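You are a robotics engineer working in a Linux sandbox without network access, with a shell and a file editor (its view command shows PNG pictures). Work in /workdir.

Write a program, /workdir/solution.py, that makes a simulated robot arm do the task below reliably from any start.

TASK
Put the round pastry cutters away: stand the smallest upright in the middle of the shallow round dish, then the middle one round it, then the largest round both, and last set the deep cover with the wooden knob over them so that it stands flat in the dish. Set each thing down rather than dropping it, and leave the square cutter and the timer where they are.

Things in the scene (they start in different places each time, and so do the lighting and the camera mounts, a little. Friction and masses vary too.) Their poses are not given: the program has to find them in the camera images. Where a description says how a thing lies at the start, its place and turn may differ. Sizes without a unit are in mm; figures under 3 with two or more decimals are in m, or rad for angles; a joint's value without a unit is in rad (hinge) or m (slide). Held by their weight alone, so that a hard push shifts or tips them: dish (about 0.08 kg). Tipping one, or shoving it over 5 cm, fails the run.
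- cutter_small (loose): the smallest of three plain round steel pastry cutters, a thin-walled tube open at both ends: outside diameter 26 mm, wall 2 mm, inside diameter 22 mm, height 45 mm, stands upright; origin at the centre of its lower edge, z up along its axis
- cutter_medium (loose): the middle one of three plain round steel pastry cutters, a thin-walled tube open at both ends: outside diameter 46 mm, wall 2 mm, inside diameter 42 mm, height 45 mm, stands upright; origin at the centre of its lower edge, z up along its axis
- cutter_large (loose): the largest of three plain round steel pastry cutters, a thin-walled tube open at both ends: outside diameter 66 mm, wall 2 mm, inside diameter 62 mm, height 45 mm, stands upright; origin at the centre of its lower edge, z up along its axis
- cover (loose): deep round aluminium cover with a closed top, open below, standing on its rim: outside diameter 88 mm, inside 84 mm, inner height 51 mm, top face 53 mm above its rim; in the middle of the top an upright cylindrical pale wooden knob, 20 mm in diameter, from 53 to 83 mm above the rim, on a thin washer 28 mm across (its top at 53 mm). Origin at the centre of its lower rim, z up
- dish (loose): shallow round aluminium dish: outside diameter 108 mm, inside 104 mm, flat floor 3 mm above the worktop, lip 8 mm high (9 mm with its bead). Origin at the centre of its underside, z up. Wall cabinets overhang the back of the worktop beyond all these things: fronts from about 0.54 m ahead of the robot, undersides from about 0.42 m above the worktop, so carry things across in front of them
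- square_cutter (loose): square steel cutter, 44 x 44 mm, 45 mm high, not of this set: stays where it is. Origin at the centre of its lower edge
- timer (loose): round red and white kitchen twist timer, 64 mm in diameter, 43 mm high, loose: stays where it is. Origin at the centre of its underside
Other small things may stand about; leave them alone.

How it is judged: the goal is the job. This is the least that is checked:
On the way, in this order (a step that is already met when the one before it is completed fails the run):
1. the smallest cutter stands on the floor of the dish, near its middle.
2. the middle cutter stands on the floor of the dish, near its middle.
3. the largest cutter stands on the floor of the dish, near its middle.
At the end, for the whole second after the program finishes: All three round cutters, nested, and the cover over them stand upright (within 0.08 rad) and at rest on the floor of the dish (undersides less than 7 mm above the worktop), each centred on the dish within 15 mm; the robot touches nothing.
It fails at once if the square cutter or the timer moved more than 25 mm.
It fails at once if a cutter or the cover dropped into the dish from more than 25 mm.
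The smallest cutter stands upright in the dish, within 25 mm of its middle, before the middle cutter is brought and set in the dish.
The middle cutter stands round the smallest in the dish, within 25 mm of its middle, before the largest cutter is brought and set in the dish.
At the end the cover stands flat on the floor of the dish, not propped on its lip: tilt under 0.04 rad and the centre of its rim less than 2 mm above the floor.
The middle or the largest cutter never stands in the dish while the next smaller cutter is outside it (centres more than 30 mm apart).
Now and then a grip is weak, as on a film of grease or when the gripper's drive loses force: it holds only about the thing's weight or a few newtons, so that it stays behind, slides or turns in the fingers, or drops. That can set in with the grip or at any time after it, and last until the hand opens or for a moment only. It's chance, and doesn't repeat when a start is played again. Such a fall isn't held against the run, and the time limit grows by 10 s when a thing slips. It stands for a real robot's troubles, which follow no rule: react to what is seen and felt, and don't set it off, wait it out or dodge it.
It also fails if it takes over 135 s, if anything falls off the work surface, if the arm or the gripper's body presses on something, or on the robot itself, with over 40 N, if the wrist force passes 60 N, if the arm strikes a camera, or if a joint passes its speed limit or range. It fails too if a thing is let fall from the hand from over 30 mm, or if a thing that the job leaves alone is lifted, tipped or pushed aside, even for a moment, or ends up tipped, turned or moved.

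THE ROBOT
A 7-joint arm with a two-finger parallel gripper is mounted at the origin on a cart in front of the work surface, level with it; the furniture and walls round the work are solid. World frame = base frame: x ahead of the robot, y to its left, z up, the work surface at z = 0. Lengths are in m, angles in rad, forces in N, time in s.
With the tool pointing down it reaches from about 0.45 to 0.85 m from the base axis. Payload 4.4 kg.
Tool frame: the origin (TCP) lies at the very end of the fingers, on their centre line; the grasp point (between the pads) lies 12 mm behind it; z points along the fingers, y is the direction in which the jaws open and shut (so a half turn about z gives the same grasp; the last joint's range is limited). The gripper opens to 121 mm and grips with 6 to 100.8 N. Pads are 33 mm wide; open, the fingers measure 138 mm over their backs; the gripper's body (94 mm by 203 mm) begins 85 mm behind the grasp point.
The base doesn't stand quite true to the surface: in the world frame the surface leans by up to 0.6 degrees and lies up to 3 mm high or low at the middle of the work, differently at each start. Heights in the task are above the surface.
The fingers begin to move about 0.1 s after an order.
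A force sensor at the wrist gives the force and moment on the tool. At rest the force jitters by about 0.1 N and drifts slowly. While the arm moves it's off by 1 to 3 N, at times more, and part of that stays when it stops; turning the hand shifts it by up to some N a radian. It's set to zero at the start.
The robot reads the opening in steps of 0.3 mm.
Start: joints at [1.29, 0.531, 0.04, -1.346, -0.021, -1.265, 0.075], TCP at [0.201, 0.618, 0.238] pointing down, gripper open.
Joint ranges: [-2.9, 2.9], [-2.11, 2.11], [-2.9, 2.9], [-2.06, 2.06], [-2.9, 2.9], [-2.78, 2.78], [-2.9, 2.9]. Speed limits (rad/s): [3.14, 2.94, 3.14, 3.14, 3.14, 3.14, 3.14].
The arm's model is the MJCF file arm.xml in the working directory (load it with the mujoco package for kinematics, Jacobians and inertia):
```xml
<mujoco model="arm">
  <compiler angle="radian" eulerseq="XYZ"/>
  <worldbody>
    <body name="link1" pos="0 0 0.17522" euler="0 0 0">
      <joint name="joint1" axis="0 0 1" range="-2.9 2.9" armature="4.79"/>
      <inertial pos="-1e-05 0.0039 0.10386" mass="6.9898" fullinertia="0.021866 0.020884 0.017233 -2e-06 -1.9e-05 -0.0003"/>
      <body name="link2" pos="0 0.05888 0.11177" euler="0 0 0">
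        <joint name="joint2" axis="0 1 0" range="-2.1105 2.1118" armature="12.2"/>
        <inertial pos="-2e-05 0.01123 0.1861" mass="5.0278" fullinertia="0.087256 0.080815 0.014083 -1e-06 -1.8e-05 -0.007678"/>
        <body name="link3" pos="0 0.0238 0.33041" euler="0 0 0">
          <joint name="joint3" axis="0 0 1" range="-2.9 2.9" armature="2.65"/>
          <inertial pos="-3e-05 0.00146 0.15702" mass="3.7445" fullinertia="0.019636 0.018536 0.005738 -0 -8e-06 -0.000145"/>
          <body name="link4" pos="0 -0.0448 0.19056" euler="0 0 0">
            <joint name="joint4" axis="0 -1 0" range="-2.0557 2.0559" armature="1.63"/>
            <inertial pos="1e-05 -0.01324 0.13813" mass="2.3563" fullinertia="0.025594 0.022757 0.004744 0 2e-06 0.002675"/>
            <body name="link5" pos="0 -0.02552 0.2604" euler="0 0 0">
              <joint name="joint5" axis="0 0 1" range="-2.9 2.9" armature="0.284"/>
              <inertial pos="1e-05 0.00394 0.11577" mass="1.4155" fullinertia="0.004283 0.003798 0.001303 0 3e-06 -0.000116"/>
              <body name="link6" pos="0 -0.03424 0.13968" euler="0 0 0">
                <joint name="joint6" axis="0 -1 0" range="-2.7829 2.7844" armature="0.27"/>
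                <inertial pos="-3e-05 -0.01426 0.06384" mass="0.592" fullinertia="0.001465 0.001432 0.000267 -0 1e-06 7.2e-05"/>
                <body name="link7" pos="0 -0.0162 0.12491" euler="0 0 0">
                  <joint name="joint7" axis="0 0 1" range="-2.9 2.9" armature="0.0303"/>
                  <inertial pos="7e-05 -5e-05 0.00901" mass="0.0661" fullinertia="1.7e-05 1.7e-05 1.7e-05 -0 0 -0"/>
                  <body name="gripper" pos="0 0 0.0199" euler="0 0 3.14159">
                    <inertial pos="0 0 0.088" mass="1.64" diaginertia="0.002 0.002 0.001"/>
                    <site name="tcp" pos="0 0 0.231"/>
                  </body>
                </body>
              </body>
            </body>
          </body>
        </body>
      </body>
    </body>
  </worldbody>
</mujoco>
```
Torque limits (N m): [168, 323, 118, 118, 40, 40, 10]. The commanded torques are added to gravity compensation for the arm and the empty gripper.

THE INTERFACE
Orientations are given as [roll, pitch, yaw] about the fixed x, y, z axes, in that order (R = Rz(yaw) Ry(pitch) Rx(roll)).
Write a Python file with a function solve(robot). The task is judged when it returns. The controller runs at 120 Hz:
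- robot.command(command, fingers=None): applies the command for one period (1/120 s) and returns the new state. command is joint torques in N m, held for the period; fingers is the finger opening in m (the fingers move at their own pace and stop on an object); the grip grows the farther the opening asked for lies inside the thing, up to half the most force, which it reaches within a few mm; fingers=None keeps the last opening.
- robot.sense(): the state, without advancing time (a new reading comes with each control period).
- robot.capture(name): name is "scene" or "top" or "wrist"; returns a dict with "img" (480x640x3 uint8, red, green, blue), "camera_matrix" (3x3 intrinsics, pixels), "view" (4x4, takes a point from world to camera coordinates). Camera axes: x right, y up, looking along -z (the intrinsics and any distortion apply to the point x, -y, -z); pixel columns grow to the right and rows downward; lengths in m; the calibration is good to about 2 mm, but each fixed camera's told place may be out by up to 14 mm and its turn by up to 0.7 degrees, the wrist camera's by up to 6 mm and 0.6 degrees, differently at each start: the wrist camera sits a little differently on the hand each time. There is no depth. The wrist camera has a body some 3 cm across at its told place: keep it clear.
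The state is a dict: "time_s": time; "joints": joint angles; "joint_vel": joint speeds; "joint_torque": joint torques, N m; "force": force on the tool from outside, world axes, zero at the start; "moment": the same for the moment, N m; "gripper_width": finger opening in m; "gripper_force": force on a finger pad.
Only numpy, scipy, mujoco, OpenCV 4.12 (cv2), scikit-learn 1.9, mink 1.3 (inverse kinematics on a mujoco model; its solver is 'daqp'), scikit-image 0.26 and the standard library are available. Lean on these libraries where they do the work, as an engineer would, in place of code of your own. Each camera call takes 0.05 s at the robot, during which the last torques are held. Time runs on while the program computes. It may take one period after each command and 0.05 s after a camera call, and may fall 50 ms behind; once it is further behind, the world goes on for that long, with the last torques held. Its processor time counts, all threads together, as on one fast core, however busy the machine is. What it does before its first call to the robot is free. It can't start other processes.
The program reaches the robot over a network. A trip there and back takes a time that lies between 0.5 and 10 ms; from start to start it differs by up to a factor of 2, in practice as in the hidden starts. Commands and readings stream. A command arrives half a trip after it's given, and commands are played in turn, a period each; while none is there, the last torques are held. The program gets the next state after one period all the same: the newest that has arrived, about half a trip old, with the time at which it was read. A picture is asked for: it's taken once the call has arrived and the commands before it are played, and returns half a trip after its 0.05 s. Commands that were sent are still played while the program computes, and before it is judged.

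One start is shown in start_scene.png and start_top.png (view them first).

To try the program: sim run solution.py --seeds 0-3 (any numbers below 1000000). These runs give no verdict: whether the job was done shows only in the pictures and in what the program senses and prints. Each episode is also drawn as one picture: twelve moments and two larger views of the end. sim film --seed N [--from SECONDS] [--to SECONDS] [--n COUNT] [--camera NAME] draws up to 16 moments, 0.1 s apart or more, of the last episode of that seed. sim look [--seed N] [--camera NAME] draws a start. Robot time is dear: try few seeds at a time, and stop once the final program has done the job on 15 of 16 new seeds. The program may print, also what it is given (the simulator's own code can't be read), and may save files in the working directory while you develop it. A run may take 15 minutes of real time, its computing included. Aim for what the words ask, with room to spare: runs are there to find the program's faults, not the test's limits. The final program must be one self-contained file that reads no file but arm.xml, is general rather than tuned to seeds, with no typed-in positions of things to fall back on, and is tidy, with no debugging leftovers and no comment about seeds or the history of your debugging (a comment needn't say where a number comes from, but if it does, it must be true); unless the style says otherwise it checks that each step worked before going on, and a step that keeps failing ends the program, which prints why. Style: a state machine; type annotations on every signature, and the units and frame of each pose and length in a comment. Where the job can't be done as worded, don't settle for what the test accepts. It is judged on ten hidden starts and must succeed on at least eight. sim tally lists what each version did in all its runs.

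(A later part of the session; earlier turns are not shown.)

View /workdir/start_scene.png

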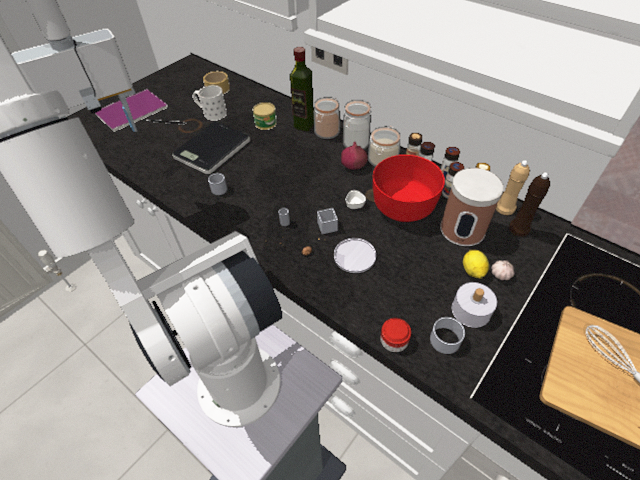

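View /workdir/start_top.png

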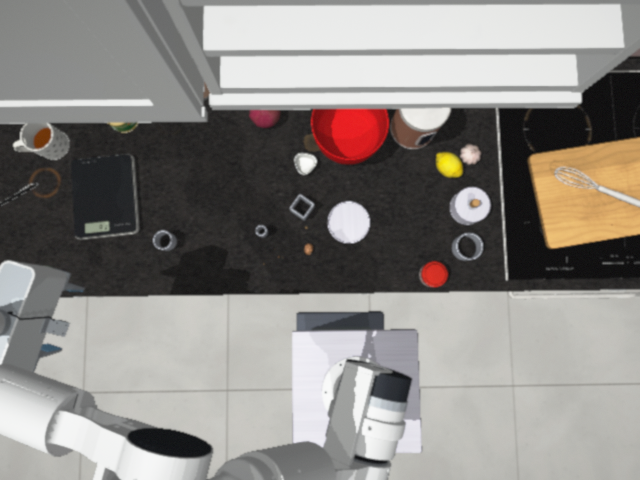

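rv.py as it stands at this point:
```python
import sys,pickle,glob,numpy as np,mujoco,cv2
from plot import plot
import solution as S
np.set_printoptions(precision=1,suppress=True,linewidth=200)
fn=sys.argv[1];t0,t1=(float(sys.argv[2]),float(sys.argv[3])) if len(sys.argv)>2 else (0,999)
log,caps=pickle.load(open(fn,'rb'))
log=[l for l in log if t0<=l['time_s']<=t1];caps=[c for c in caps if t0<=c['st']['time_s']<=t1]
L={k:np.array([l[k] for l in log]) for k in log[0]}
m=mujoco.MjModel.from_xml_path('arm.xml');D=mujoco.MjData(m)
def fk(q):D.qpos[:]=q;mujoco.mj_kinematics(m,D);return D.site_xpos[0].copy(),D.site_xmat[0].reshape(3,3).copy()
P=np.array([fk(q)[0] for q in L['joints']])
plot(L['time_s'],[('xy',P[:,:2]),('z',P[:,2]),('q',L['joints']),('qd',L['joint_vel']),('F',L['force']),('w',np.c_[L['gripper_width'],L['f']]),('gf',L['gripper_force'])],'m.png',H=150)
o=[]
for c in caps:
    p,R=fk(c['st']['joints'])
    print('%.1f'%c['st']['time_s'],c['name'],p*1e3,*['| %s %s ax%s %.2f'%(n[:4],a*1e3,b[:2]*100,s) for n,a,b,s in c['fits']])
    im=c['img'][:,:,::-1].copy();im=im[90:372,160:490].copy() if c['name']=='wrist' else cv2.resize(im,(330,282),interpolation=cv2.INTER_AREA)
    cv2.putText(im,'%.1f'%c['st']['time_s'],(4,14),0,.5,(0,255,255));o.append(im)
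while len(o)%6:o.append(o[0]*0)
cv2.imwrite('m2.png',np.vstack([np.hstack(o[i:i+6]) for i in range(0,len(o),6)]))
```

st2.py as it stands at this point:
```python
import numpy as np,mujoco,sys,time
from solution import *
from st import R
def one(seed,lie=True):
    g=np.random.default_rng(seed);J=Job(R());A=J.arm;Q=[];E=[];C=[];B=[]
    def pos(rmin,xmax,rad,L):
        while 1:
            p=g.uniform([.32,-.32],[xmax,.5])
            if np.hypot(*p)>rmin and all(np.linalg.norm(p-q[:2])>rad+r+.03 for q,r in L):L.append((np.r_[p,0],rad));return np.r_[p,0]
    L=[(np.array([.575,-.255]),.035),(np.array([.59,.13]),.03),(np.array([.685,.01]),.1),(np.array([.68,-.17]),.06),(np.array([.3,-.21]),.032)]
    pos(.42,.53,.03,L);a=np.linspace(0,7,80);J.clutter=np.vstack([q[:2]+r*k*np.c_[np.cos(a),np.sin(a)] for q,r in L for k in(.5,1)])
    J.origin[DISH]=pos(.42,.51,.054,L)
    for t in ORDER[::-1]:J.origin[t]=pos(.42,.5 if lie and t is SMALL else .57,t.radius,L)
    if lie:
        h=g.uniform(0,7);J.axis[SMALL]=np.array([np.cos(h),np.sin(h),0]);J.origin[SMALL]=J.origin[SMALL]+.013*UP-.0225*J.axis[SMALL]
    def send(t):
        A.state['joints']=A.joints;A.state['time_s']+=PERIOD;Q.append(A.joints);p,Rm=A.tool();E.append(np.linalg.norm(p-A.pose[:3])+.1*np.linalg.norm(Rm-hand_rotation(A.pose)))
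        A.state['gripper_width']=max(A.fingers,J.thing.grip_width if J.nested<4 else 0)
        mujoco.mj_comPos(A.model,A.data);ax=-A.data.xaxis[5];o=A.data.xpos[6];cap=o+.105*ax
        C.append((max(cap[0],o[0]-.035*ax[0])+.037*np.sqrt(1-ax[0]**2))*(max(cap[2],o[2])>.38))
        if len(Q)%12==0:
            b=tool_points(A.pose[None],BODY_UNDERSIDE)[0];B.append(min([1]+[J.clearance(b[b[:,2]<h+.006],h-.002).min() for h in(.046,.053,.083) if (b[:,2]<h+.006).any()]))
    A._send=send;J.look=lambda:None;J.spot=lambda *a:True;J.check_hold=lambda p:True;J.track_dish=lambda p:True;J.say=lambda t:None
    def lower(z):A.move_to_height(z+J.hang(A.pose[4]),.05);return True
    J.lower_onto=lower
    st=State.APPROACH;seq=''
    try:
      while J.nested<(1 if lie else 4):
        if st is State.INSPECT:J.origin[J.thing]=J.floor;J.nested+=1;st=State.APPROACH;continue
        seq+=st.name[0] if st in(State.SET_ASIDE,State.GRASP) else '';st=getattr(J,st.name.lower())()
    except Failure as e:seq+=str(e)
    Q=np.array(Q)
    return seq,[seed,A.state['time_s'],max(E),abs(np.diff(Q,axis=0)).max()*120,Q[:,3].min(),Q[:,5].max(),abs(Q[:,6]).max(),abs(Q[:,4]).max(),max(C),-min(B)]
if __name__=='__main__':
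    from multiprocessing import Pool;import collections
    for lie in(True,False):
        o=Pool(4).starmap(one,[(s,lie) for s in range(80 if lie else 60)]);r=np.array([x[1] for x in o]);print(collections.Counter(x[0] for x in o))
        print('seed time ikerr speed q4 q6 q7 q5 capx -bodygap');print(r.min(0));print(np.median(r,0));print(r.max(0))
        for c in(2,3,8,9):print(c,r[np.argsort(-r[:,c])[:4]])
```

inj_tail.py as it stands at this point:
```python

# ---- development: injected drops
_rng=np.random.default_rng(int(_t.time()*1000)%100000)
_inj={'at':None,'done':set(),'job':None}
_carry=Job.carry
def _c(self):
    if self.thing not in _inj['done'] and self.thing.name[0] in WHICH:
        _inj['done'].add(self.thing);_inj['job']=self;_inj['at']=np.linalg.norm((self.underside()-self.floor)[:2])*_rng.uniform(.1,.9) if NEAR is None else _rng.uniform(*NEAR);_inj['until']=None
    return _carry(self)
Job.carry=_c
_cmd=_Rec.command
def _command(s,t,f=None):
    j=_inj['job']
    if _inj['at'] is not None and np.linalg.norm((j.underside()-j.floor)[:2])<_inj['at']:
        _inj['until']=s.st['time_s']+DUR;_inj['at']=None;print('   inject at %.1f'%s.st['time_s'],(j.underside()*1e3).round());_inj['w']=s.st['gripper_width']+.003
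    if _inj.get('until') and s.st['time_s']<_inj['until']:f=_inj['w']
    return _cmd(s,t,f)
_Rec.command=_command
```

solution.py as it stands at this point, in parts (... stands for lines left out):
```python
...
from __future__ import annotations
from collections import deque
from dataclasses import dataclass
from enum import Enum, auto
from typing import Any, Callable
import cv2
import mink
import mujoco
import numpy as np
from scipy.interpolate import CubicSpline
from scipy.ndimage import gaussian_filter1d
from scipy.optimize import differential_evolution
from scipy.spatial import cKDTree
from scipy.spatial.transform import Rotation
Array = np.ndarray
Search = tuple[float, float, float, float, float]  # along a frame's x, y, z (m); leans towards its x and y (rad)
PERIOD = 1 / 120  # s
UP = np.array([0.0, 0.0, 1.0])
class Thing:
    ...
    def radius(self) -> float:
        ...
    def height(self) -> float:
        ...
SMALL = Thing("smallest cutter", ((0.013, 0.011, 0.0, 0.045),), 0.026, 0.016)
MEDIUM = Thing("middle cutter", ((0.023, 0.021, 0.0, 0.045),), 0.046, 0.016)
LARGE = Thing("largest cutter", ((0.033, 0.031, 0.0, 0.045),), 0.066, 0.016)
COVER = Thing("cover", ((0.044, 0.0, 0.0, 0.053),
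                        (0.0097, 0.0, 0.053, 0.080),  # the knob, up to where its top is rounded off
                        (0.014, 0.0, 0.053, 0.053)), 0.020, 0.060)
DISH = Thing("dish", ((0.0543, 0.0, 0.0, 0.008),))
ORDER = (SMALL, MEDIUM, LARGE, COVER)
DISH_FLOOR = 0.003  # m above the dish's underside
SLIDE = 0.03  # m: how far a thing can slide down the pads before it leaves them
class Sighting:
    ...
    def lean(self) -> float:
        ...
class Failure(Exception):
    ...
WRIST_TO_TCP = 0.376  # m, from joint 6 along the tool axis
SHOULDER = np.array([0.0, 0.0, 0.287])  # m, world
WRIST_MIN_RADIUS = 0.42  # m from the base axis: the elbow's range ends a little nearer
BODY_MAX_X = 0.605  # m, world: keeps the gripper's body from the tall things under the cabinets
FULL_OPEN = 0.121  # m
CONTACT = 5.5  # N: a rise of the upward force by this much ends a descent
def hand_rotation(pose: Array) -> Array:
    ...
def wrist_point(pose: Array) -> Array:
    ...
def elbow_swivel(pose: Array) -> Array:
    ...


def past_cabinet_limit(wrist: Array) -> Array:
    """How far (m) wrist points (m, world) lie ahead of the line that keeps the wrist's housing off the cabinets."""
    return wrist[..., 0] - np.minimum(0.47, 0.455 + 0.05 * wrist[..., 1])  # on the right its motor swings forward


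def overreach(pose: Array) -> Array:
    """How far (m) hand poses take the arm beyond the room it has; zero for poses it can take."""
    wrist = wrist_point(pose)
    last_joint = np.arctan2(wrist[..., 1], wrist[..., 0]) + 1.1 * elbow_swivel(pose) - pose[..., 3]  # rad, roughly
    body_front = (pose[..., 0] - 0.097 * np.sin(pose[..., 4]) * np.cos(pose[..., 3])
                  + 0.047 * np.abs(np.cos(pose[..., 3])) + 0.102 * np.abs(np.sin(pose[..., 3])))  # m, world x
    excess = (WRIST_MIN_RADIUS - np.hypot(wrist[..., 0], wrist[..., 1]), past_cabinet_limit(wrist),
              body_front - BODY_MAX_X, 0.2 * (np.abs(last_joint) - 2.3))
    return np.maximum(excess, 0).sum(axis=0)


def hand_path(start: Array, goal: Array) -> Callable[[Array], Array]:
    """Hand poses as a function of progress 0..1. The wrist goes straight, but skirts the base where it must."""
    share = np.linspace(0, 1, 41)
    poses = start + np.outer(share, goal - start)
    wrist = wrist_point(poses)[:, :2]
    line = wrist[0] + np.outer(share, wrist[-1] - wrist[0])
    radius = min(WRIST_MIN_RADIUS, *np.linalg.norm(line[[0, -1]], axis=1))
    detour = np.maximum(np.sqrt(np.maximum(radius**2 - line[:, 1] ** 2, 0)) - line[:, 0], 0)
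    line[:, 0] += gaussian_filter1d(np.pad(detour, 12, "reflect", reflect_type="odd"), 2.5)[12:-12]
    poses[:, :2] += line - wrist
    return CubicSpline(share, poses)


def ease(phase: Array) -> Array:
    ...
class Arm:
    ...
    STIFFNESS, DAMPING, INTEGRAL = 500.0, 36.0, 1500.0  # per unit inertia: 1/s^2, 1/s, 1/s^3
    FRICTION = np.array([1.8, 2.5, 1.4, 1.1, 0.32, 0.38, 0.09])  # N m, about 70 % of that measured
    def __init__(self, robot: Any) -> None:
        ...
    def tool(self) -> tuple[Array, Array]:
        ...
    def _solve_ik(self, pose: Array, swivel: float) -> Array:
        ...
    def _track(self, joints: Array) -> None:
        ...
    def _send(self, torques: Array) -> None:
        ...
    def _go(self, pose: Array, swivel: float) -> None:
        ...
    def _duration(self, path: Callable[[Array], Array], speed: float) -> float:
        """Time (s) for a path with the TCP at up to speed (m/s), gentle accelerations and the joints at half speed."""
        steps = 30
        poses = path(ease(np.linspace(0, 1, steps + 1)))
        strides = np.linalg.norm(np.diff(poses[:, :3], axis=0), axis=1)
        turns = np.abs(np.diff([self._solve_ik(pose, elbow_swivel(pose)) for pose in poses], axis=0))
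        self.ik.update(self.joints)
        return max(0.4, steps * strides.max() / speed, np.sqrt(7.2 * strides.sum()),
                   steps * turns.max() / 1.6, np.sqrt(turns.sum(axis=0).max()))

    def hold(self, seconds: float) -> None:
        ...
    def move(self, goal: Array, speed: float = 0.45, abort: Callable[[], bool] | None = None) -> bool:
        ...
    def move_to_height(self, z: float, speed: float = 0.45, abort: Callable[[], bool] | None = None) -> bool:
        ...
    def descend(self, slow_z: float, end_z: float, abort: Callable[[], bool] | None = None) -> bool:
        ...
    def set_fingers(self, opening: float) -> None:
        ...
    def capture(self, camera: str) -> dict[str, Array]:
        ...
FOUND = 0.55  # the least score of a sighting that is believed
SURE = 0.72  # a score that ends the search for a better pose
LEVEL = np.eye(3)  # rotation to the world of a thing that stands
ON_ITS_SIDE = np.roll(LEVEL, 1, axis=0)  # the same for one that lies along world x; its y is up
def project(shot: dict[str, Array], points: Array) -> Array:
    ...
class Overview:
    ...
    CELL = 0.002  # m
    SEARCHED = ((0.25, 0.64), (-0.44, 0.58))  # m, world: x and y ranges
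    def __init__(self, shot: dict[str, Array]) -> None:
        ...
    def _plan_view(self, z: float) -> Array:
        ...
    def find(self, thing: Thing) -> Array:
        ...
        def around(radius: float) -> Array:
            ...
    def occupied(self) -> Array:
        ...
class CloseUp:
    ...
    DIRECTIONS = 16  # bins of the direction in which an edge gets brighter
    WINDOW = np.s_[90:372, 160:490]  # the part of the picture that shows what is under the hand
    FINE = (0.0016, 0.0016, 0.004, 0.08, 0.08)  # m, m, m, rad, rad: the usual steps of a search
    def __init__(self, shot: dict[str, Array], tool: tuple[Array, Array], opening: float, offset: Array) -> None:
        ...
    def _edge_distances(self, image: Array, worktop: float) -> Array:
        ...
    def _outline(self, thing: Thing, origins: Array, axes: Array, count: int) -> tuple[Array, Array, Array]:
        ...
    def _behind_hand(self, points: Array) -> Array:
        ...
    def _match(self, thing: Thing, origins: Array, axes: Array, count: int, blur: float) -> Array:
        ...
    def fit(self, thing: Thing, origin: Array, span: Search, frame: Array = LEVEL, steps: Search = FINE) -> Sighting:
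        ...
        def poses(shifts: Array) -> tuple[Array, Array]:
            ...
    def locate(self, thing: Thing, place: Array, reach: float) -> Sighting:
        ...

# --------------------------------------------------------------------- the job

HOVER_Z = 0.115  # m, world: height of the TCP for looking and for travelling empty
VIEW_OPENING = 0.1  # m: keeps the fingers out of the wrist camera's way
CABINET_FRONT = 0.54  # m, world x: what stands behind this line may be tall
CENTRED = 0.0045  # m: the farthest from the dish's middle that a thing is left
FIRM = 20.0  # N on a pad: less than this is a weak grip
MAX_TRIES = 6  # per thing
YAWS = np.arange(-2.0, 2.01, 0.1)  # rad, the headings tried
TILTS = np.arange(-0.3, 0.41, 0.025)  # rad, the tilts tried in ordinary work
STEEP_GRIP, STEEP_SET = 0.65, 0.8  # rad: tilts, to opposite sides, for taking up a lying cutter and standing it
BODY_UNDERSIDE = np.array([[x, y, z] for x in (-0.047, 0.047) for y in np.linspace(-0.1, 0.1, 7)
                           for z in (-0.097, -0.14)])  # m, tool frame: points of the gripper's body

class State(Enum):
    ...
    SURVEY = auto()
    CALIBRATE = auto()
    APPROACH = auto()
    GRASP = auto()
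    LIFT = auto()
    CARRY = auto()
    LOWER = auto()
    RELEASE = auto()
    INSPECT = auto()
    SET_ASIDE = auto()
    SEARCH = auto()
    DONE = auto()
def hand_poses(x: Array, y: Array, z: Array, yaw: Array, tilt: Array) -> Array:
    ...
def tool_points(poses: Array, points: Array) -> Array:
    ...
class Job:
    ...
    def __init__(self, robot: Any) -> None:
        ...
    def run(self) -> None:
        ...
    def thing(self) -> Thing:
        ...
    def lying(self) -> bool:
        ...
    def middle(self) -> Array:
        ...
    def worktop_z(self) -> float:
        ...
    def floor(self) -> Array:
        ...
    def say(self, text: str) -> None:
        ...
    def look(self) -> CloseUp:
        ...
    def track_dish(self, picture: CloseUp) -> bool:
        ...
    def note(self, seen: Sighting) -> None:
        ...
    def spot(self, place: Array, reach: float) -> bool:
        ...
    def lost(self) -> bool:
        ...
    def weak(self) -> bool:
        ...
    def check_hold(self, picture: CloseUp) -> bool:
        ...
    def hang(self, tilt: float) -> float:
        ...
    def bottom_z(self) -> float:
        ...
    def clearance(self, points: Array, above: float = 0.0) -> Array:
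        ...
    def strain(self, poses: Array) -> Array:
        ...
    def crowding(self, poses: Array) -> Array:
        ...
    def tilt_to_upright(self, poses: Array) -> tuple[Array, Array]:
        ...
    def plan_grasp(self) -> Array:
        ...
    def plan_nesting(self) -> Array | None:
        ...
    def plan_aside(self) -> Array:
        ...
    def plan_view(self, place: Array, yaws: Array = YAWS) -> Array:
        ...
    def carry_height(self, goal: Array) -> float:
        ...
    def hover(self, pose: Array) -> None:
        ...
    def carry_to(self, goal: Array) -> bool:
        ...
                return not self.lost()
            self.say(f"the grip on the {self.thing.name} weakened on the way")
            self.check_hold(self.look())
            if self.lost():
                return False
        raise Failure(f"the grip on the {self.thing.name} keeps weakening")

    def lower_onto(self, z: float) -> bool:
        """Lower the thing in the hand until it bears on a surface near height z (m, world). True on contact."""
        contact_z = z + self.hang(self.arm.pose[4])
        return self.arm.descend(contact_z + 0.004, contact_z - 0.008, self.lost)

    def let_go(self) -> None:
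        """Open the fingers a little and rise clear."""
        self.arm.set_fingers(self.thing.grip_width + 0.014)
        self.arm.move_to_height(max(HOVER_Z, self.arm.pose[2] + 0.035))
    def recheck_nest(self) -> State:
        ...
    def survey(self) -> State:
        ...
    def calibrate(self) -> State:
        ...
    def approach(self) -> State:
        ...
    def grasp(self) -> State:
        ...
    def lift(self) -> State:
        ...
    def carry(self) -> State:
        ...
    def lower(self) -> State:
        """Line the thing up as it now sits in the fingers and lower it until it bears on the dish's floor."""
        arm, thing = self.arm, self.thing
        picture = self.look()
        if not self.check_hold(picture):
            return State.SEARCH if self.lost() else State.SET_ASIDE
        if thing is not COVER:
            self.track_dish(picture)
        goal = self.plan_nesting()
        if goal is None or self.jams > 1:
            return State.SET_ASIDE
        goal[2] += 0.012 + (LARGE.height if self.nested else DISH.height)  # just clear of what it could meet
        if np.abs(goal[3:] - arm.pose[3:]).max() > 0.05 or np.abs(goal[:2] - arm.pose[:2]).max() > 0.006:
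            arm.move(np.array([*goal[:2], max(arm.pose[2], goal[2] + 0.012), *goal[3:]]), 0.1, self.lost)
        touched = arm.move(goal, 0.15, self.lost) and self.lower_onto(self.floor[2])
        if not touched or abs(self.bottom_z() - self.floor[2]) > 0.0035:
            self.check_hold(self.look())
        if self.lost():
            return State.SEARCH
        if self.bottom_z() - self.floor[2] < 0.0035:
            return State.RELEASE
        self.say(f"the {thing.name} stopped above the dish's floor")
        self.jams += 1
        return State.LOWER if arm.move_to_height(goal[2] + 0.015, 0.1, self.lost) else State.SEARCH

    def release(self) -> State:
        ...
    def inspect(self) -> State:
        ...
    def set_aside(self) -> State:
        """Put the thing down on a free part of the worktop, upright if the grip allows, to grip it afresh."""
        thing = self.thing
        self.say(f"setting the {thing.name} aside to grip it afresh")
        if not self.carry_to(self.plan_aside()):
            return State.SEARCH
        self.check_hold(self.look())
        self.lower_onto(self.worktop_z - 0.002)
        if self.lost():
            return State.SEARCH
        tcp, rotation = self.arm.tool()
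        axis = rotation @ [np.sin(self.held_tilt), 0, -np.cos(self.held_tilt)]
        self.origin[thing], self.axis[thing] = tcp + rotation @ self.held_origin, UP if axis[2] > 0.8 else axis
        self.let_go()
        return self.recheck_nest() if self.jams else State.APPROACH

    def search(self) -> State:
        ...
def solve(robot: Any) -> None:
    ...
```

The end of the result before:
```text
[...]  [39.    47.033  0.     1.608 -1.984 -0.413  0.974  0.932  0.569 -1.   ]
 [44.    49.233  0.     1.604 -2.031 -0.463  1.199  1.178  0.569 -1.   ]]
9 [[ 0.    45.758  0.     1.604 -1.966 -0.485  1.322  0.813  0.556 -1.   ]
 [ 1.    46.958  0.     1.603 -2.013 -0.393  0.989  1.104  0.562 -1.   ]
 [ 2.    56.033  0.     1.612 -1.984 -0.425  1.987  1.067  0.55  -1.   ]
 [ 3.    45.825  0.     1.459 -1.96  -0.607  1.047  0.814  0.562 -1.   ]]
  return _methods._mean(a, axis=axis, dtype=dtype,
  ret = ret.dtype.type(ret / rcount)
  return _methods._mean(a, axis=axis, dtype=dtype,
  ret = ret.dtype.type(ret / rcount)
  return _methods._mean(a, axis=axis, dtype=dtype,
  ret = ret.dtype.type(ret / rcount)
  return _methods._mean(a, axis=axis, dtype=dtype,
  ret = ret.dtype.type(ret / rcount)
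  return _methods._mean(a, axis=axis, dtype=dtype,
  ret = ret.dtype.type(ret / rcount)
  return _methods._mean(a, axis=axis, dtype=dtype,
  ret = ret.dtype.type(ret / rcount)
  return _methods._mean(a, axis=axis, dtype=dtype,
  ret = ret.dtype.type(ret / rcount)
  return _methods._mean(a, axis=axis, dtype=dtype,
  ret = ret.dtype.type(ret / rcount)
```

```bash
cd /workdir; python - <<'E'
exec(open('ed.py').read())
between('def overreach','def hand_path','''def overreach(pose: Array) -> Array:
    """How far (m) hand poses take the arm beyond the room it has; zero for poses it can take."""
    wrist, yaw, tilt = wrist_point(pose), pose[..., 3], pose[..., 4]
    last_joint = np.arctan2(wrist[..., 1], wrist[..., 0]) + 1.1 * elbow_swivel(pose) - yaw  # rad, roughly
    outward = np.sin(tilt) * np.cos(last_joint)  # lean the way the forearm points, which straightens the wrist
    body_front = (pose[..., 0] - 0.097 * np.sin(tilt) * np.cos(yaw)
                  + 0.047 * np.abs(np.cos(yaw)) + 0.102 * np.abs(np.sin(yaw)))  # m, world x
    excess = (WRIST_MIN_RADIUS - np.hypot(wrist[..., 0], wrist[..., 1]), past_cabinet_limit(wrist),
              body_front - BODY_MAX_X, 0.2 * (np.abs(last_joint) - 2.3), 0.2 * (outward - 0.33))
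    return np.maximum(excess, 0).sum(axis=0)


''')
rep('''        turns = np.abs(np.diff([self._solve_ik(pose, elbow_swivel(pose)) for pose in poses], axis=0))
        self.ik.update(self.joints)
''','''        joints = np.array([self._solve_ik(pose, elbow_swivel(pose)) for pose in poses])
        self.ik.update(self.joints)
        if joints[:, 5].max() > -0.03:
            raise Failure("the way there leads through the wrist's singularity")
        turns = np.abs(np.diff(joints, axis=0))
''')
save()
E
sed -i 's/    def send(t):/    A.upward.extend([0]*36)\n    def send(t):/' st2.py; OMP_NUM_THREADS=1 python st2.py | grep -v '^ \[\|^[0-9] \['; (cat solution.py rec_tail.py; echo "WHICH='s';NEAR=None;DUR=.25"; cat inj_tail.py) > devi.py; sim run devi.py --seeds 5,6,7
```

```text
Counter({'GSGSG': 59, 'GSG': 21})
seed time ikerr speed q4 q6 q7 q5 capx -bodygap
[ 0.    22.192  0.     1.605 -2.031 -0.706  1.819  0.767  0.494 -0.55 ]
[39.5   38.65   0.     1.624 -1.998 -0.45   2.483  1.175  0.556 -0.049]
[79.    50.342  0.     1.923 -1.839 -0.266  2.805  1.93   0.578 -0.024]
Counter({'GGGG': 60})
seed time ikerr speed q4 q6 q7 q5 capx -bodygap
[ 0.    43.05   0.     1.222 -2.031 -0.708  0.833  0.538  0.502 -1.   ]
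[29.5   49.4    0.     1.605 -1.985 -0.5    1.204  0.9    0.556 -1.   ]
[59.    62.783  0.     1.632 -1.96  -0.331  2.003  1.423  0.57  -1.   ]
seed 5: ran (16.91 s, 1.0 s of it while the program computed)
  peaks (forces smoothed over 0.04 s; joint_speed as a share of its limit): {'wrist_N': 1.38, 'joint_speed': 0.51}
  printed:
       9.6 s  the fingers didn't close firmly on the smallest cutter
    Traceback (most recent call last):
      File "/workdir/devi.py", line 990, in solve
        try:_solve(R)
            ~~~~~~^^^
      File "/workdir/devi.py", line 970, in solve
        job.run()
        ~~~~~~~^^
      File "/workdir/devi.py", line 555, in run
        state = getattr(self, state.name.lower())()
      File "/workdir/devi.py", line 1002, in _c
        _inj['done'].add(self.thing);_inj['job']=self;_inj['at']=np.linalg.norm((self.underside()-self.floor)[:2])*_rng.uniform(.1,.9) if NEAR is None else _rng.uniform(*NEAR);_inj['until']=None
                                                                                 ^^^^^^^^^^^^^^
    AttributeError: 'Job' object has no attribute 'underside'
    data/r_179922088681.pkl
seed 6: ran (15.7 s, 0.61 s of it while the program computed)
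  peaks (forces smoothed over 0.04 s; joint_speed as a share of its limit): {'wrist_N': 1.39, 'joint_speed': 0.51}
  printed:
    Traceback (most recent call last):
      File "/workdir/devi.py", line 990, in solve
        try:_solve(R)
            ~~~~~~^^^
      File "/workdir/devi.py", line 970, in solve
        job.run()
        ~~~~~~~^^
      File "/workdir/devi.py", line 555, in run
        state = getattr(self, state.name.lower())()
      File "/workdir/devi.py", line 1002, in _c
        _inj['done'].add(self.thing);_inj['job']=self;_inj['at']=np.linalg.norm((self.underside()-self.floor)[:2])*_rng.uniform(.1,.9) if NEAR is None else _rng.uniform(*NEAR);_inj['until']=None
                                                                                 ^^^^^^^^^^^^^^
    AttributeError: 'Job' object has no attribute 'underside'
    data/r_179922088066.pkl
seed 7: ran (13.36 s, 0.95 s of it while the program computed)
  peaks (forces smoothed over 0.04 s; joint_speed as a share of its limit): {'wrist_N': 1.4, 'joint_speed': 0.51}
  printed:
    Traceback (most recent call last):
      File "/workdir/devi.py", line 990, in solve
        try:_solve(R)
            ~~~~~~^^^
      File "/workdir/devi.py", line 970, in solve
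        job.run()
        ~~~~~~~^^
      File "/workdir/devi.py", line 555, in run
        state = getattr(self, state.name.lower())()
      File "/workdir/devi.py", line 1002, in _c
        _inj['done'].add(self.thing);_inj['job']=self;_inj['at']=np.linalg.norm((self.underside()-self.floor)[:2])*_rng.uniform(.1,.9) if NEAR is None else _rng.uniform(*NEAR);_inj['until']=None
                                                                                 ^^^^^^^^^^^^^^
    AttributeError: 'Job' object has no attribute 'underside'
    data/r_179922087820.pkl
seed 5 drawn, picture: /workdir/pics/film_20_5.png
seed 6 drawn, picture: /workdir/pics/film_20_6.png
seed 7 drawn, picture: /workdir/pics/film_20_7.png
3 run
```

```bash
cd /workdir; cat > gf.py <<'E'
import pickle,glob,numpy as np,sys
for fn in sorted(glob.glob('data/r_*'))[int(sys.argv[1]):]:
    log,_=pickle.load(open(fn,'rb'));g=np.array([l['gripper_force'] for l in log]);t=np.array([l['time_s'] for l in log]);w=np.array([l['gripper_width'] for l in log]);f=np.array([l['f'] for l in log])
    on=(f<w-.005);i=0;n=0;ev=[]
    while i<len(g):
        if on[i] and g[i]>8:
            j=i
            while j<len(g) and on[j]:j+=1
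            n+=1;k=np.where(g[i+8:j]<45)[0]
            if len(k):a=i+8+k[0];ev.append('t=%.1f +%.2fs for %.2fs min %.1f last %.1f w %.1f->%.1f'%(t[a],t[a]-t[i],t[i+8+k[-1]]-t[a],g[i+8:j].min(),g[j-1],w[a-2]*1e3,w[j-1]*1e3))
            i=j
        i+=1
    print(fn[-10:],n,ev)
E
python gf.py 0; sed -i 's/self.underside()/self.arm.pose[:3]/; s/j.underside()/j.arm.pose[:3]/g' inj_tail.py; (cat solution.py rec_tail.py; echo "WHICH='s';NEAR=None;DUR=.25"; cat inj_tail.py) > devi.py; sim run devi.py --seeds 5,6,7
```

```text
741415.pkl 4 ['t=49.7 +0.19s for 6.95s min 36.7 last 36.7 w 19.0->19.0']
742011.pkl 4 []
760803.pkl 4 []
761478.pkl 4 []
762153.pkl 4 []
762571.pkl 4 ['t=20.8 +0.20s for 8.69s min 25.0 last 50.4 w 45.2->44.5']
775478.pkl 4 []
782072.pkl 5 ['t=27.0 +6.12s for 0.13s min 4.2 last 50.4 w 44.5->44.5', 't=60.8 +0.18s for 1.24s min 0.0 last 0.0 w 66.3->59.9']
846741.pkl 1 []
847879.pkl 2 ['t=9.3 +0.19s for 0.06s min 5.1 last 5.1 w 25.4->24.9']
861058.pkl 12 []
007093.pkl 1 []
007267.pkl 1 []
007319.pkl 1 []
010696.pkl 2 ['t=11.2 +0.50s for 1.87s min 2.1 last 2.1 w 25.4->24.9']
087820.pkl 1 []
088066.pkl 1 []
088681.pkl 2 ['t=9.6 +0.19s for 0.06s min 5.1 last 5.1 w 25.4->24.9']
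seed 5: ran (101.25 s, 6.81 s of it while the program computed)
  peaks (forces smoothed over 0.04 s; joint_speed as a share of its limit): {'wrist_N': 6.75, 'joint_speed': 0.52}
  printed:
       inject at 12.2 [426. 337.  57.]
      12.5 s  the grip on the smallest cutter weakened on the way
      12.8 s  looking for the smallest cutter
      25.1 s  setting the smallest cutter aside to grip it afresh
      50.0 s  the smallest cutter stands 0.5 mm from the middle of the dish
      67.6 s  the middle cutter stands 0.2 mm from the middle of the dish
      80.4 s  the largest cutter stands 0.3 mm from the middle of the dish
      85.4 s  the fingers didn't close firmly on the cover
      99.4 s  the cover stands 0.2 mm from the middle of the dish
      99.4 s  done
    data/r_179922111547.pkl
seed 6: ran (90.48 s, 1.9 s of it while the program computed)
  peaks (forces smoothed over 0.04 s; joint_speed as a share of its limit): {'wrist_N': 7.11, 'joint_speed': 0.51}
  printed:
       inject at 19.2 [ 439. -238.  142.]
      19.5 s  the grip on the smallest cutter weakened on the way
      19.7 s  looking for the smallest cutter
      31.4 s  the smallest cutter stands 0.7 mm from the middle of the dish
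      36.9 s  the grip on the middle cutter failed as it was lifted
      43.0 s  the fingers didn't close firmly on the middle cutter
      56.6 s  the middle cutter stands 0.5 mm from the middle of the dish
      68.4 s  the largest cutter stands 0.2 mm from the middle of the dish
      74.0 s  the grip on the cover failed as it was lifted
      88.7 s  the cover stands 0.9 mm from the middle of the dish
      88.7 s  done
    data/r_179922109904.pkl
seed 7: ran (84.52 s, 3.92 s of it while the program computed)
  peaks (forces smoothed over 0.04 s; joint_speed as a share of its limit): {'wrist_N': 8.64, 'joint_speed': 0.53}
  printed:
       inject at 13.2 [ 407. -115.   56.]
      13.5 s  the grip on the smallest cutter weakened on the way
      13.7 s  looking for the smallest cutter
      23.5 s  setting the smallest cutter aside to grip it afresh
      42.2 s  the smallest cutter stands 1.0 mm from the middle of the dish
      57.3 s  the middle cutter stands 0.6 mm from the middle of the dish
      69.3 s  the largest cutter stands 0.1 mm from the middle of the dish
      82.7 s  the cover stands 0.6 mm from the middle of the dish
      82.7 s  done
    data/r_179922107751.pkl
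seed 5 drawn, picture: /workdir/pics/film_23_5.png
seed 6 drawn, picture: /workdir/pics/film_23_6.png
seed 7 drawn, picture: /workdir/pics/film_23_7.png
3 run
```

```bash
cd /workdir; python gf.py -3; python rv.py data/r_179922109904.pkl 19 80; cp m.png m3.png; python rv.py data/r_179922111547.pkl 12 50; sim film --seed 5 --from 19 --to 42 --n 16 --camera scene; sim tally
```

View /workdir/m3.png

View /workdir/m2.png

```text
107751.pkl 6 []
109904.pkl 8 ['t=36.7 +0.82s for 1.38s min 5.3 last 5.3 w 45.2->44.7', 't=42.9 +0.17s for 0.07s min 9.1 last 9.1 w 44.5->44.7', 't=73.7 +0.66s for 0.09s min 9.6 last 50.4 w 18.8->18.2']
111547.pkl 7 ['t=72.6 +0.69s for 0.12s min 5.3 last 50.4 w 64.2->64.2', 't=85.4 +0.20s for 0.04s min 9.9 last 9.9 w 19.0->19.5']
19.7 wrist [ 440.7 -264.9  141.6]
21.3 wrist [ 440.6 -264.7  145.1] | smal [ 416.7 -305.1    0.6] ax[0. 0.] 0.75
22.5 wrist [ 416.8 -305.2  115.1] | smal [ 417.8 -304.4    3.1] ax[0. 0.] 0.72
26.0 wrist [ 417.8 -304.5   34.7] | smal [ 417.7 -304.8   15.6] ax[0.7 0.1] 0.90
27.2 wrist [ 442.6 -323.3   64.9] | smal [ 441.9 -323.7   44.6] ax[0.6 0. ] 0.88 | dish [ 442.4 -323.4    3.3] ax[0. 0.] 0.94
29.2 wrist [ 443.1 -323.5   22.6] | smal [ 442.5 -323.9    2.6] ax[0.1 0. ] 0.86
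31.4 wrist [ 442.8 -323.3  115. ] | dish [ 442.3 -323.1    3.6] ax[0. 0.] 0.96 | smal [ 442.9 -323.5    2.2] ax[0. 0.] 0.70
33.3 wrist [498.1  54.6 114.9] | midd [501.4  51.3   2.7] ax[0. 0.] 0.82
36.9 wrist [502.2  51.1  32.3] | midd [501.9  50.8  14.7] ax[1.4 0.1] 0.85
40.2 wrist [501.7  51.2 115. ] | midd [501.2  51.4   3.3] ax[0. 0.] 0.81
45.1 wrist [501.5  51.2 115. ] | midd [501.4  51.4   3. ] ax[0. 0.] 0.82
48.6 wrist [502.1  51.3  32.7] | midd [502.   50.9  15.1] ax[1.5 0.1] 0.86
52.4 wrist [ 442.6 -323.3  101.6] | midd [ 442.7 -323.6   84.1] ax[ 0.4 -0. ] 0.90 | dish [ 442.2 -323.2    3.2] ax[0. 0.] 0.67
56.6 wrist [ 442.2 -323.4  115. ] | dish [ 442.2 -323.1    3.6] ax[0. 0.] 0.96 | midd [ 442.7 -323.4    8. ] ax[0. 0.] 0.86
58.0 wrist [ 500.4 -164.6  115.1] | larg [ 502.5 -166.8    3.2] ax[0. 0.] 0.90
61.5 wrist [ 503.2 -167.3   33.2] | larg [ 502.8 -167.7   14.8] ax[2.  0.2] 0.89
64.1 wrist [ 442.6 -323.1  142.8] | larg [ 443.1 -323.4  125.2] ax[-0.3  0. ] 0.90 | dish [ 442.1 -323.2    4.1] ax[0. 0.] 0.87
68.4 wrist [ 441.9 -323.3  115. ] | dish [ 442.1 -323.2    3.8] ax[0. 0.] 0.96 | larg [ 442.3 -323.1    8.6] ax[0. 0.] 0.86
70.7 wrist [444.4 158.8 114.8] | cove [449.3 155.6   4.9] ax[0. 0.] 0.87
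74.0 wrist [449.5 155.6  77. ] | cove [450.  155.5  12.7] ax[-0.3 -0. ] 0.65 | cove [449.7 155.5   7.4] ax[-0.5 -0. ] 0.79
76.7 wrist [449.6 155.7 115. ] | cove [448.7 155.2   4.7] ax[0. 0.] 0.87
12.8 wrist [413.9 379.1  57.6]
14.8 wrist [413.6 378.9 145. ] | smal [382.  417.2  -4.8] ax[0. 0.] 0.40 | smal [380.6 415.6 -12.5] ax[-20.6  18.4] 0.45 | smal [406.8 448.2  13.9] ax[  7.1 -99.5] 0.70 | smal [382.  413.6  -0. ] ax[17.  55.1] 0.48
19.3 wrist [408.1 425.9 114.9] | smal [385.3 419.8 -12.8] ax[0. 0.] 0.40 | smal [380.8 429.3  -1.1] ax[ 22.8 -22.6] 0.46 | smal [408.6 403.9   6.1] ax[-8.8 99.4] 0.79
25.1 wrist [406.6 426.1  28.1] | smal [409.4 401.2  19.7] ax[-12.5  98.9] 0.25 | smal [410.8 391.   19.8] ax[-12.5  99.1] 0.71
30.8 wrist [439.8 349.9  81.1] | smal [439.1 356.1  41. ] ax[-0.4 13.8] 0.67 | smal [440.1 345.9  54.2] ax[-0.6 20.3] 0.72
40.5 wrist [440.2 346.8 115. ] | smal [440.4 337.8  -4.7] ax[0. 0.] 0.87
44.1 wrist [440.4 338.   23. ] | smal [439.  337.9   3.6] ax[-0.1 -0.1] 0.75
45.8 wrist [392.5 456.4  59.1] | smal [390.8 456.2  40.1] ax[ 0.9 -0. ] 0.78 | dish [391.3 456.3  -3.1] ax[0. 0.] 0.86
47.8 wrist [392.9 456.4  15.2] | smal [391.1 456.2  -4.7] ax[-0.1  0. ] 0.75
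picture: /workdir/pics/part_1_5.png
version 1, p0.py: 1 runs, on seeds 0; peak wrist force 0 N, highest fall 0 mm, largest shift of a thing to be left alone 0 mm
version 2, p1.py: 1 runs, on seeds 0; peak wrist force 10 N, highest fall 0 mm, largest shift of a thing to be left alone 0 mm
version 3, dev.py: 2 runs, on seeds 1,128; peak wrist force 7 N, highest fall 0 mm, largest shift of a thing to be left alone 0 mm
version 4, dev.py: 6 runs, on seeds 2-3,105,115,130,133; peak wrist force 11 N, highest fall 0 mm, largest shift of a thing to be left alone 0 mm
version 5, devi.py: 3 runs, on seeds 4-5,133; peak wrist force 12 N, highest fall 49 mm, largest shift of a thing to be left alone 0 mm
version 6, devi.py: 4 runs, on seeds 5-8; peak wrist force 2 N, highest fall 91 mm, largest shift of a thing to be left alone 0 mm
version 7, devi.py: 3 runs, on seeds 5-7; peak wrist force 1 N, highest fall 0 mm, largest shift of a thing to be left alone 0 mm
version 8, devi.py: 3 runs, on seeds 5-7; peak wrist force 9 N, highest fall 82 mm, largest shift of a thing to be left alone 0 mm
The program as it stands hasn't run.
```

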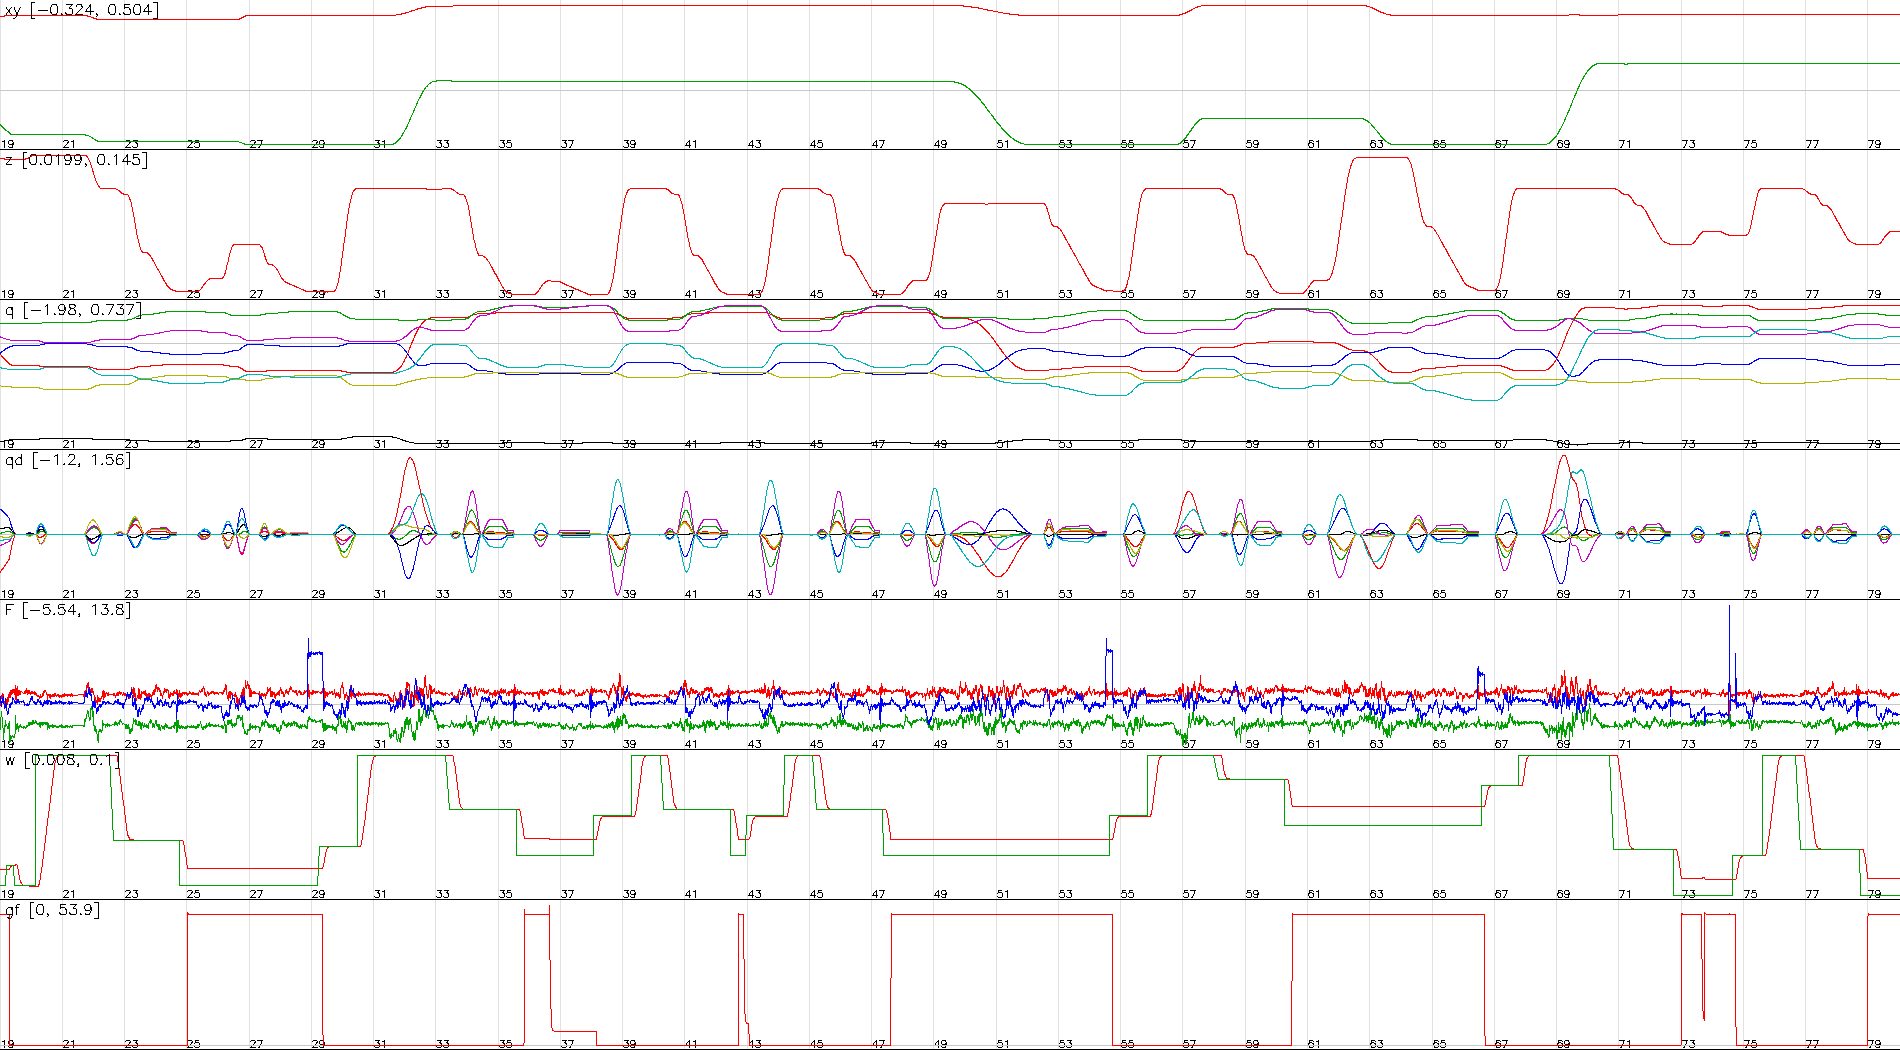

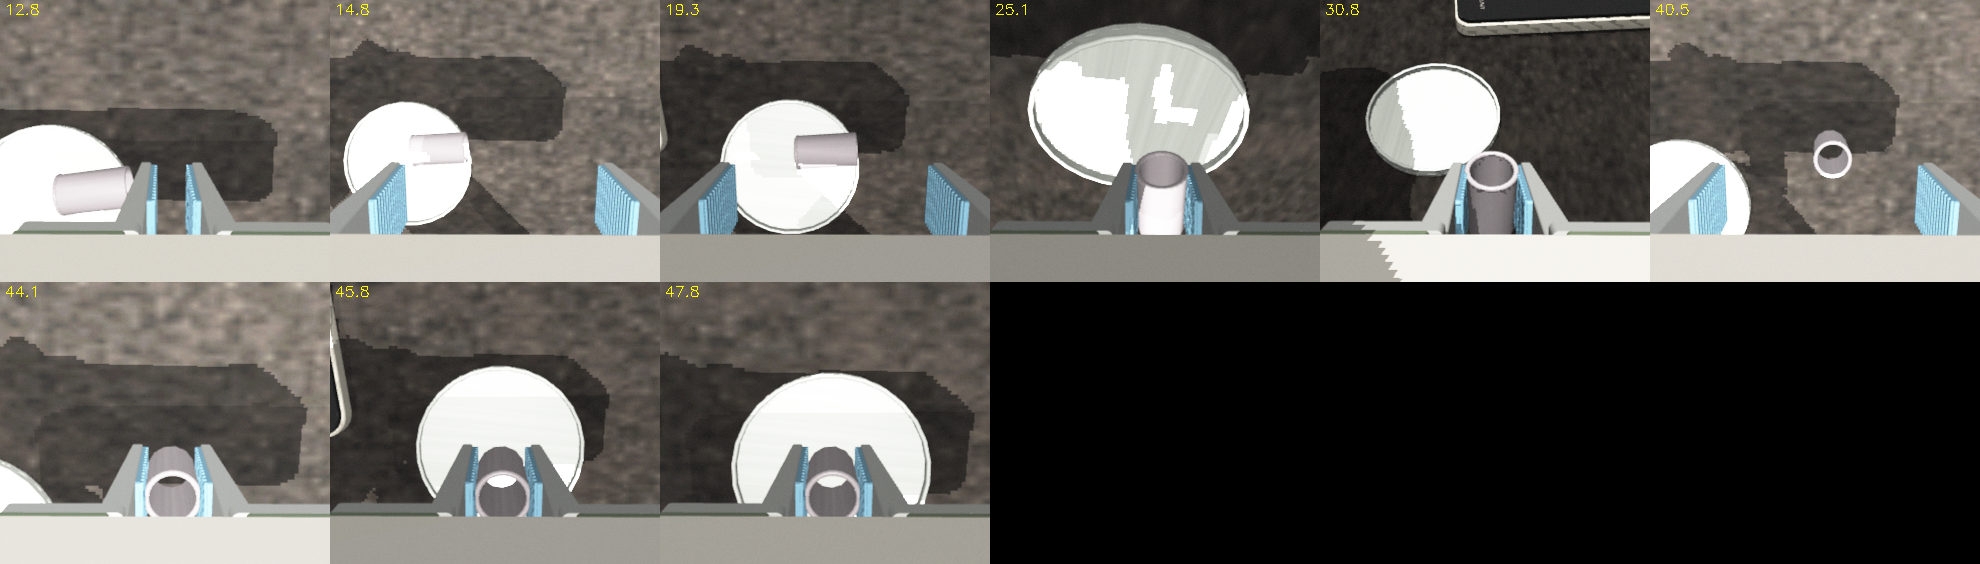

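```bash
cd /workdir; python - <<'E'
exec(open('ed.py').read())
rep('''    def lower_onto(self, z: float) -> bool:
        """Lower the thing in the hand until it bears on a surface near height z (m, world). True on contact."""
        contact_z = z + self.hang(self.arm.pose[4])
        return self.arm.descend(contact_z + 0.004, contact_z - 0.008, self.lost)''','''    def lower_onto(self, z: float, doubt: float) -> bool:
        """Lower the thing until it bears on a surface within doubt (m) of height z (m, world). True on contact."""
        contact_z = z + self.hang(self.arm.pose[4])
        return self.arm.descend(contact_z + 0.4 * doubt, contact_z - doubt, self.lost)''')
rep('self.lower_onto(self.floor[2])','self.lower_onto(self.floor[2], 0.01)')
rep('self.lower_onto(self.worktop_z - 0.002)','self.lower_onto(self.worktop_z, 0.022)')
rep('''if not touched or abs(self.bottom_z() - self.floor[2]) > 0.0035:
''','''if not touched or self.bottom_z() > self.floor[2] + SEATED:
''')
rep('if self.bottom_z() - self.floor[2] < 0.0035:','if self.bottom_z() < self.floor[2] + SEATED:')
rep('FIRM = 20.0','SEATED = 0.008  # m: a thing that stops higher than this above the dish\'s floor has met something else\nFIRM = 20.0')
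rep('MAX_TRIES = 6','MAX_TRIES = 8')
save()
E
cat > off_tail.py <<'E'
_pn=Job.plan_nesting
def _p2(self):
    g=_pn(self)
    if self.thing is COVER and self.tries[COVER]==1 and g is not None:g[1]+=.0085
    return g
Job.plan_nesting=_p2
E
(cat solution.py rec_tail.py; echo "WHICH='mlc';NEAR=None;DUR=.25"; cat inj_tail.py) > devi.py; sim run devi.py --seeds 9,10;  (cat solution.py rec_tail.py; echo "WHICH='mc';NEAR=(.05,.09);DUR=.25"; cat inj_tail.py) > devj.py; sim run devj.py --seeds 11; (cat solution.py rec_tail.py; echo "WHICH='l';NEAR=(.06,.1);DUR=.25"; cat inj_tail.py off_tail.py) > devk.py; sim run devk.py --seeds 12
```

```text
seed 9: ran (83.95 s, 7.95 s of it while the program computed)
  peaks (forces smoothed over 0.04 s; joint_speed as a share of its limit): {'wrist_N': 7.41, 'joint_speed': 0.51}
  printed:
      19.4 s  the smallest cutter stands 1.0 mm from the middle of the dish
      24.4 s  the fingers didn't close firmly on the middle cutter
       inject at 32.2 [473.  61.  97.]
      32.5 s  the grip on the middle cutter weakened on the way
      32.7 s  looking for the middle cutter
      44.4 s  the smallest cutter stands 1.7 mm from the middle of the dish
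      50.5 s  the fingers didn't close firmly on the middle cutter
      58.0 s  the fingers didn't close firmly on the middle cutter
      65.6 s  the fingers didn't close firmly on the middle cutter
      73.5 s  the fingers didn't close firmly on the middle cutter
      81.1 s  the fingers didn't close firmly on the middle cutter
      82.3 s  stopped: the middle cutter isn't in place after 8 tries
    data/r_179922138242.pkl
seed 10: ran (129.74 s, 8.06 s of it while the program computed)
  peaks (forces smoothed over 0.04 s; joint_speed as a share of its limit): {'wrist_N': 11.04, 'joint_speed': 0.52}
  printed:
      20.3 s  the smallest cutter stands 0.6 mm from the middle of the dish
       inject at 26.5 [414. 342.  94.]
      26.8 s  the grip on the middle cutter weakened on the way
      27.0 s  looking for the middle cutter
      30.1 s  the smallest cutter stands 0.4 mm from the middle of the dish
      40.8 s  the middle cutter stands 0.4 mm from the middle of the dish
       inject at 46.6 [463. 269.  95.]
      46.9 s  the grip on the largest cutter weakened on the way
      47.1 s  looking for the largest cutter
      57.4 s  the middle cutter stands 13.9 mm from the middle of the dish
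      64.1 s  the middle cutter stopped above the dish's floor
      66.0 s  the middle cutter stopped above the dish's floor
      66.8 s  setting the middle cutter aside to grip it afresh
      73.6 s  the smallest cutter stands 13.0 mm from the middle of the dish
      82.7 s  the smallest cutter stands 0.5 mm from the middle of the dish
      93.8 s  the middle cutter stands 0.6 mm from the middle of the dish
     104.9 s  the largest cutter stands 0.4 mm from the middle of the dish
       inject at 112.7 [460.  97. 141.]
     113.0 s  the grip on the cover weakened on the way
     113.2 s  looking for the cover
     127.8 s  the cover stands 0.6 mm from the middle of the dish
     127.8 s  done
    data/r_179922145955.pkl
seed 9 drawn, picture: /workdir/pics/film_25_9.png
seed 10 drawn, picture: /workdir/pics/film_25_10.png
2 run
seed 11: ran (109.19 s, 10.52 s of it while the program computed)
  peaks (forces smoothed over 0.04 s; joint_speed as a share of its limit): {'wrist_N': 11.39, 'joint_speed': 0.52}
  printed:
      18.1 s  the smallest cutter stands 0.4 mm from the middle of the dish
       inject at 25.1 [ 492. -137.   92.]
      25.4 s  the grip on the middle cutter weakened on the way
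      25.6 s  looking for the middle cutter
      34.9 s  the middle cutter stopped above the dish's floor
      37.3 s  the middle cutter stopped above the dish's floor
      38.3 s  setting the middle cutter aside to grip it afresh
      45.0 s  looking for the smallest cutter
      55.9 s  the smallest cutter stands 1.3 mm from the middle of the dish
      67.0 s  the middle cutter stands 1.2 mm from the middle of the dish
      82.3 s  the largest cutter stands 1.1 mm from the middle of the dish
       inject at 89.7 [ 455. -140.  135.]
      90.0 s  the grip on the cover weakened on the way
      90.2 s  looking for the cover
     103.8 s  stopped: the cover can't be found
    data/r_179922165447.pkl
seed 11 drawn, picture: /workdir/pics/film_26_11.png
1 run
seed 12: ran (96.62 s, 5.53 s of it while the program computed)
  peaks (forces smoothed over 0.04 s; joint_speed as a share of its limit): {'wrist_N': 6.68, 'joint_speed': 0.52}
  printed:
      23.2 s  the smallest cutter stands 0.3 mm from the middle of the dish
      30.4 s  the grip on the middle cutter weakened on the way
      39.1 s  the middle cutter stands 0.6 mm from the middle of the dish
      50.3 s  the grip on the largest cutter weakened on the way
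       inject at 52.9 [431. 353. 142.]
      53.1 s  the grip on the largest cutter weakened on the way
      53.4 s  looking for the largest cutter
      72.9 s  the largest cutter stands 1.2 mm from the middle of the dish
      85.3 s  the cover stands 7.3 mm from the middle of the dish
      94.9 s  the cover stands 1.0 mm from the middle of the dish
      94.9 s  done
    data/r_179922182535.pkl
seed 12 drawn, picture: /workdir/pics/film_27_12.png
1 run
```

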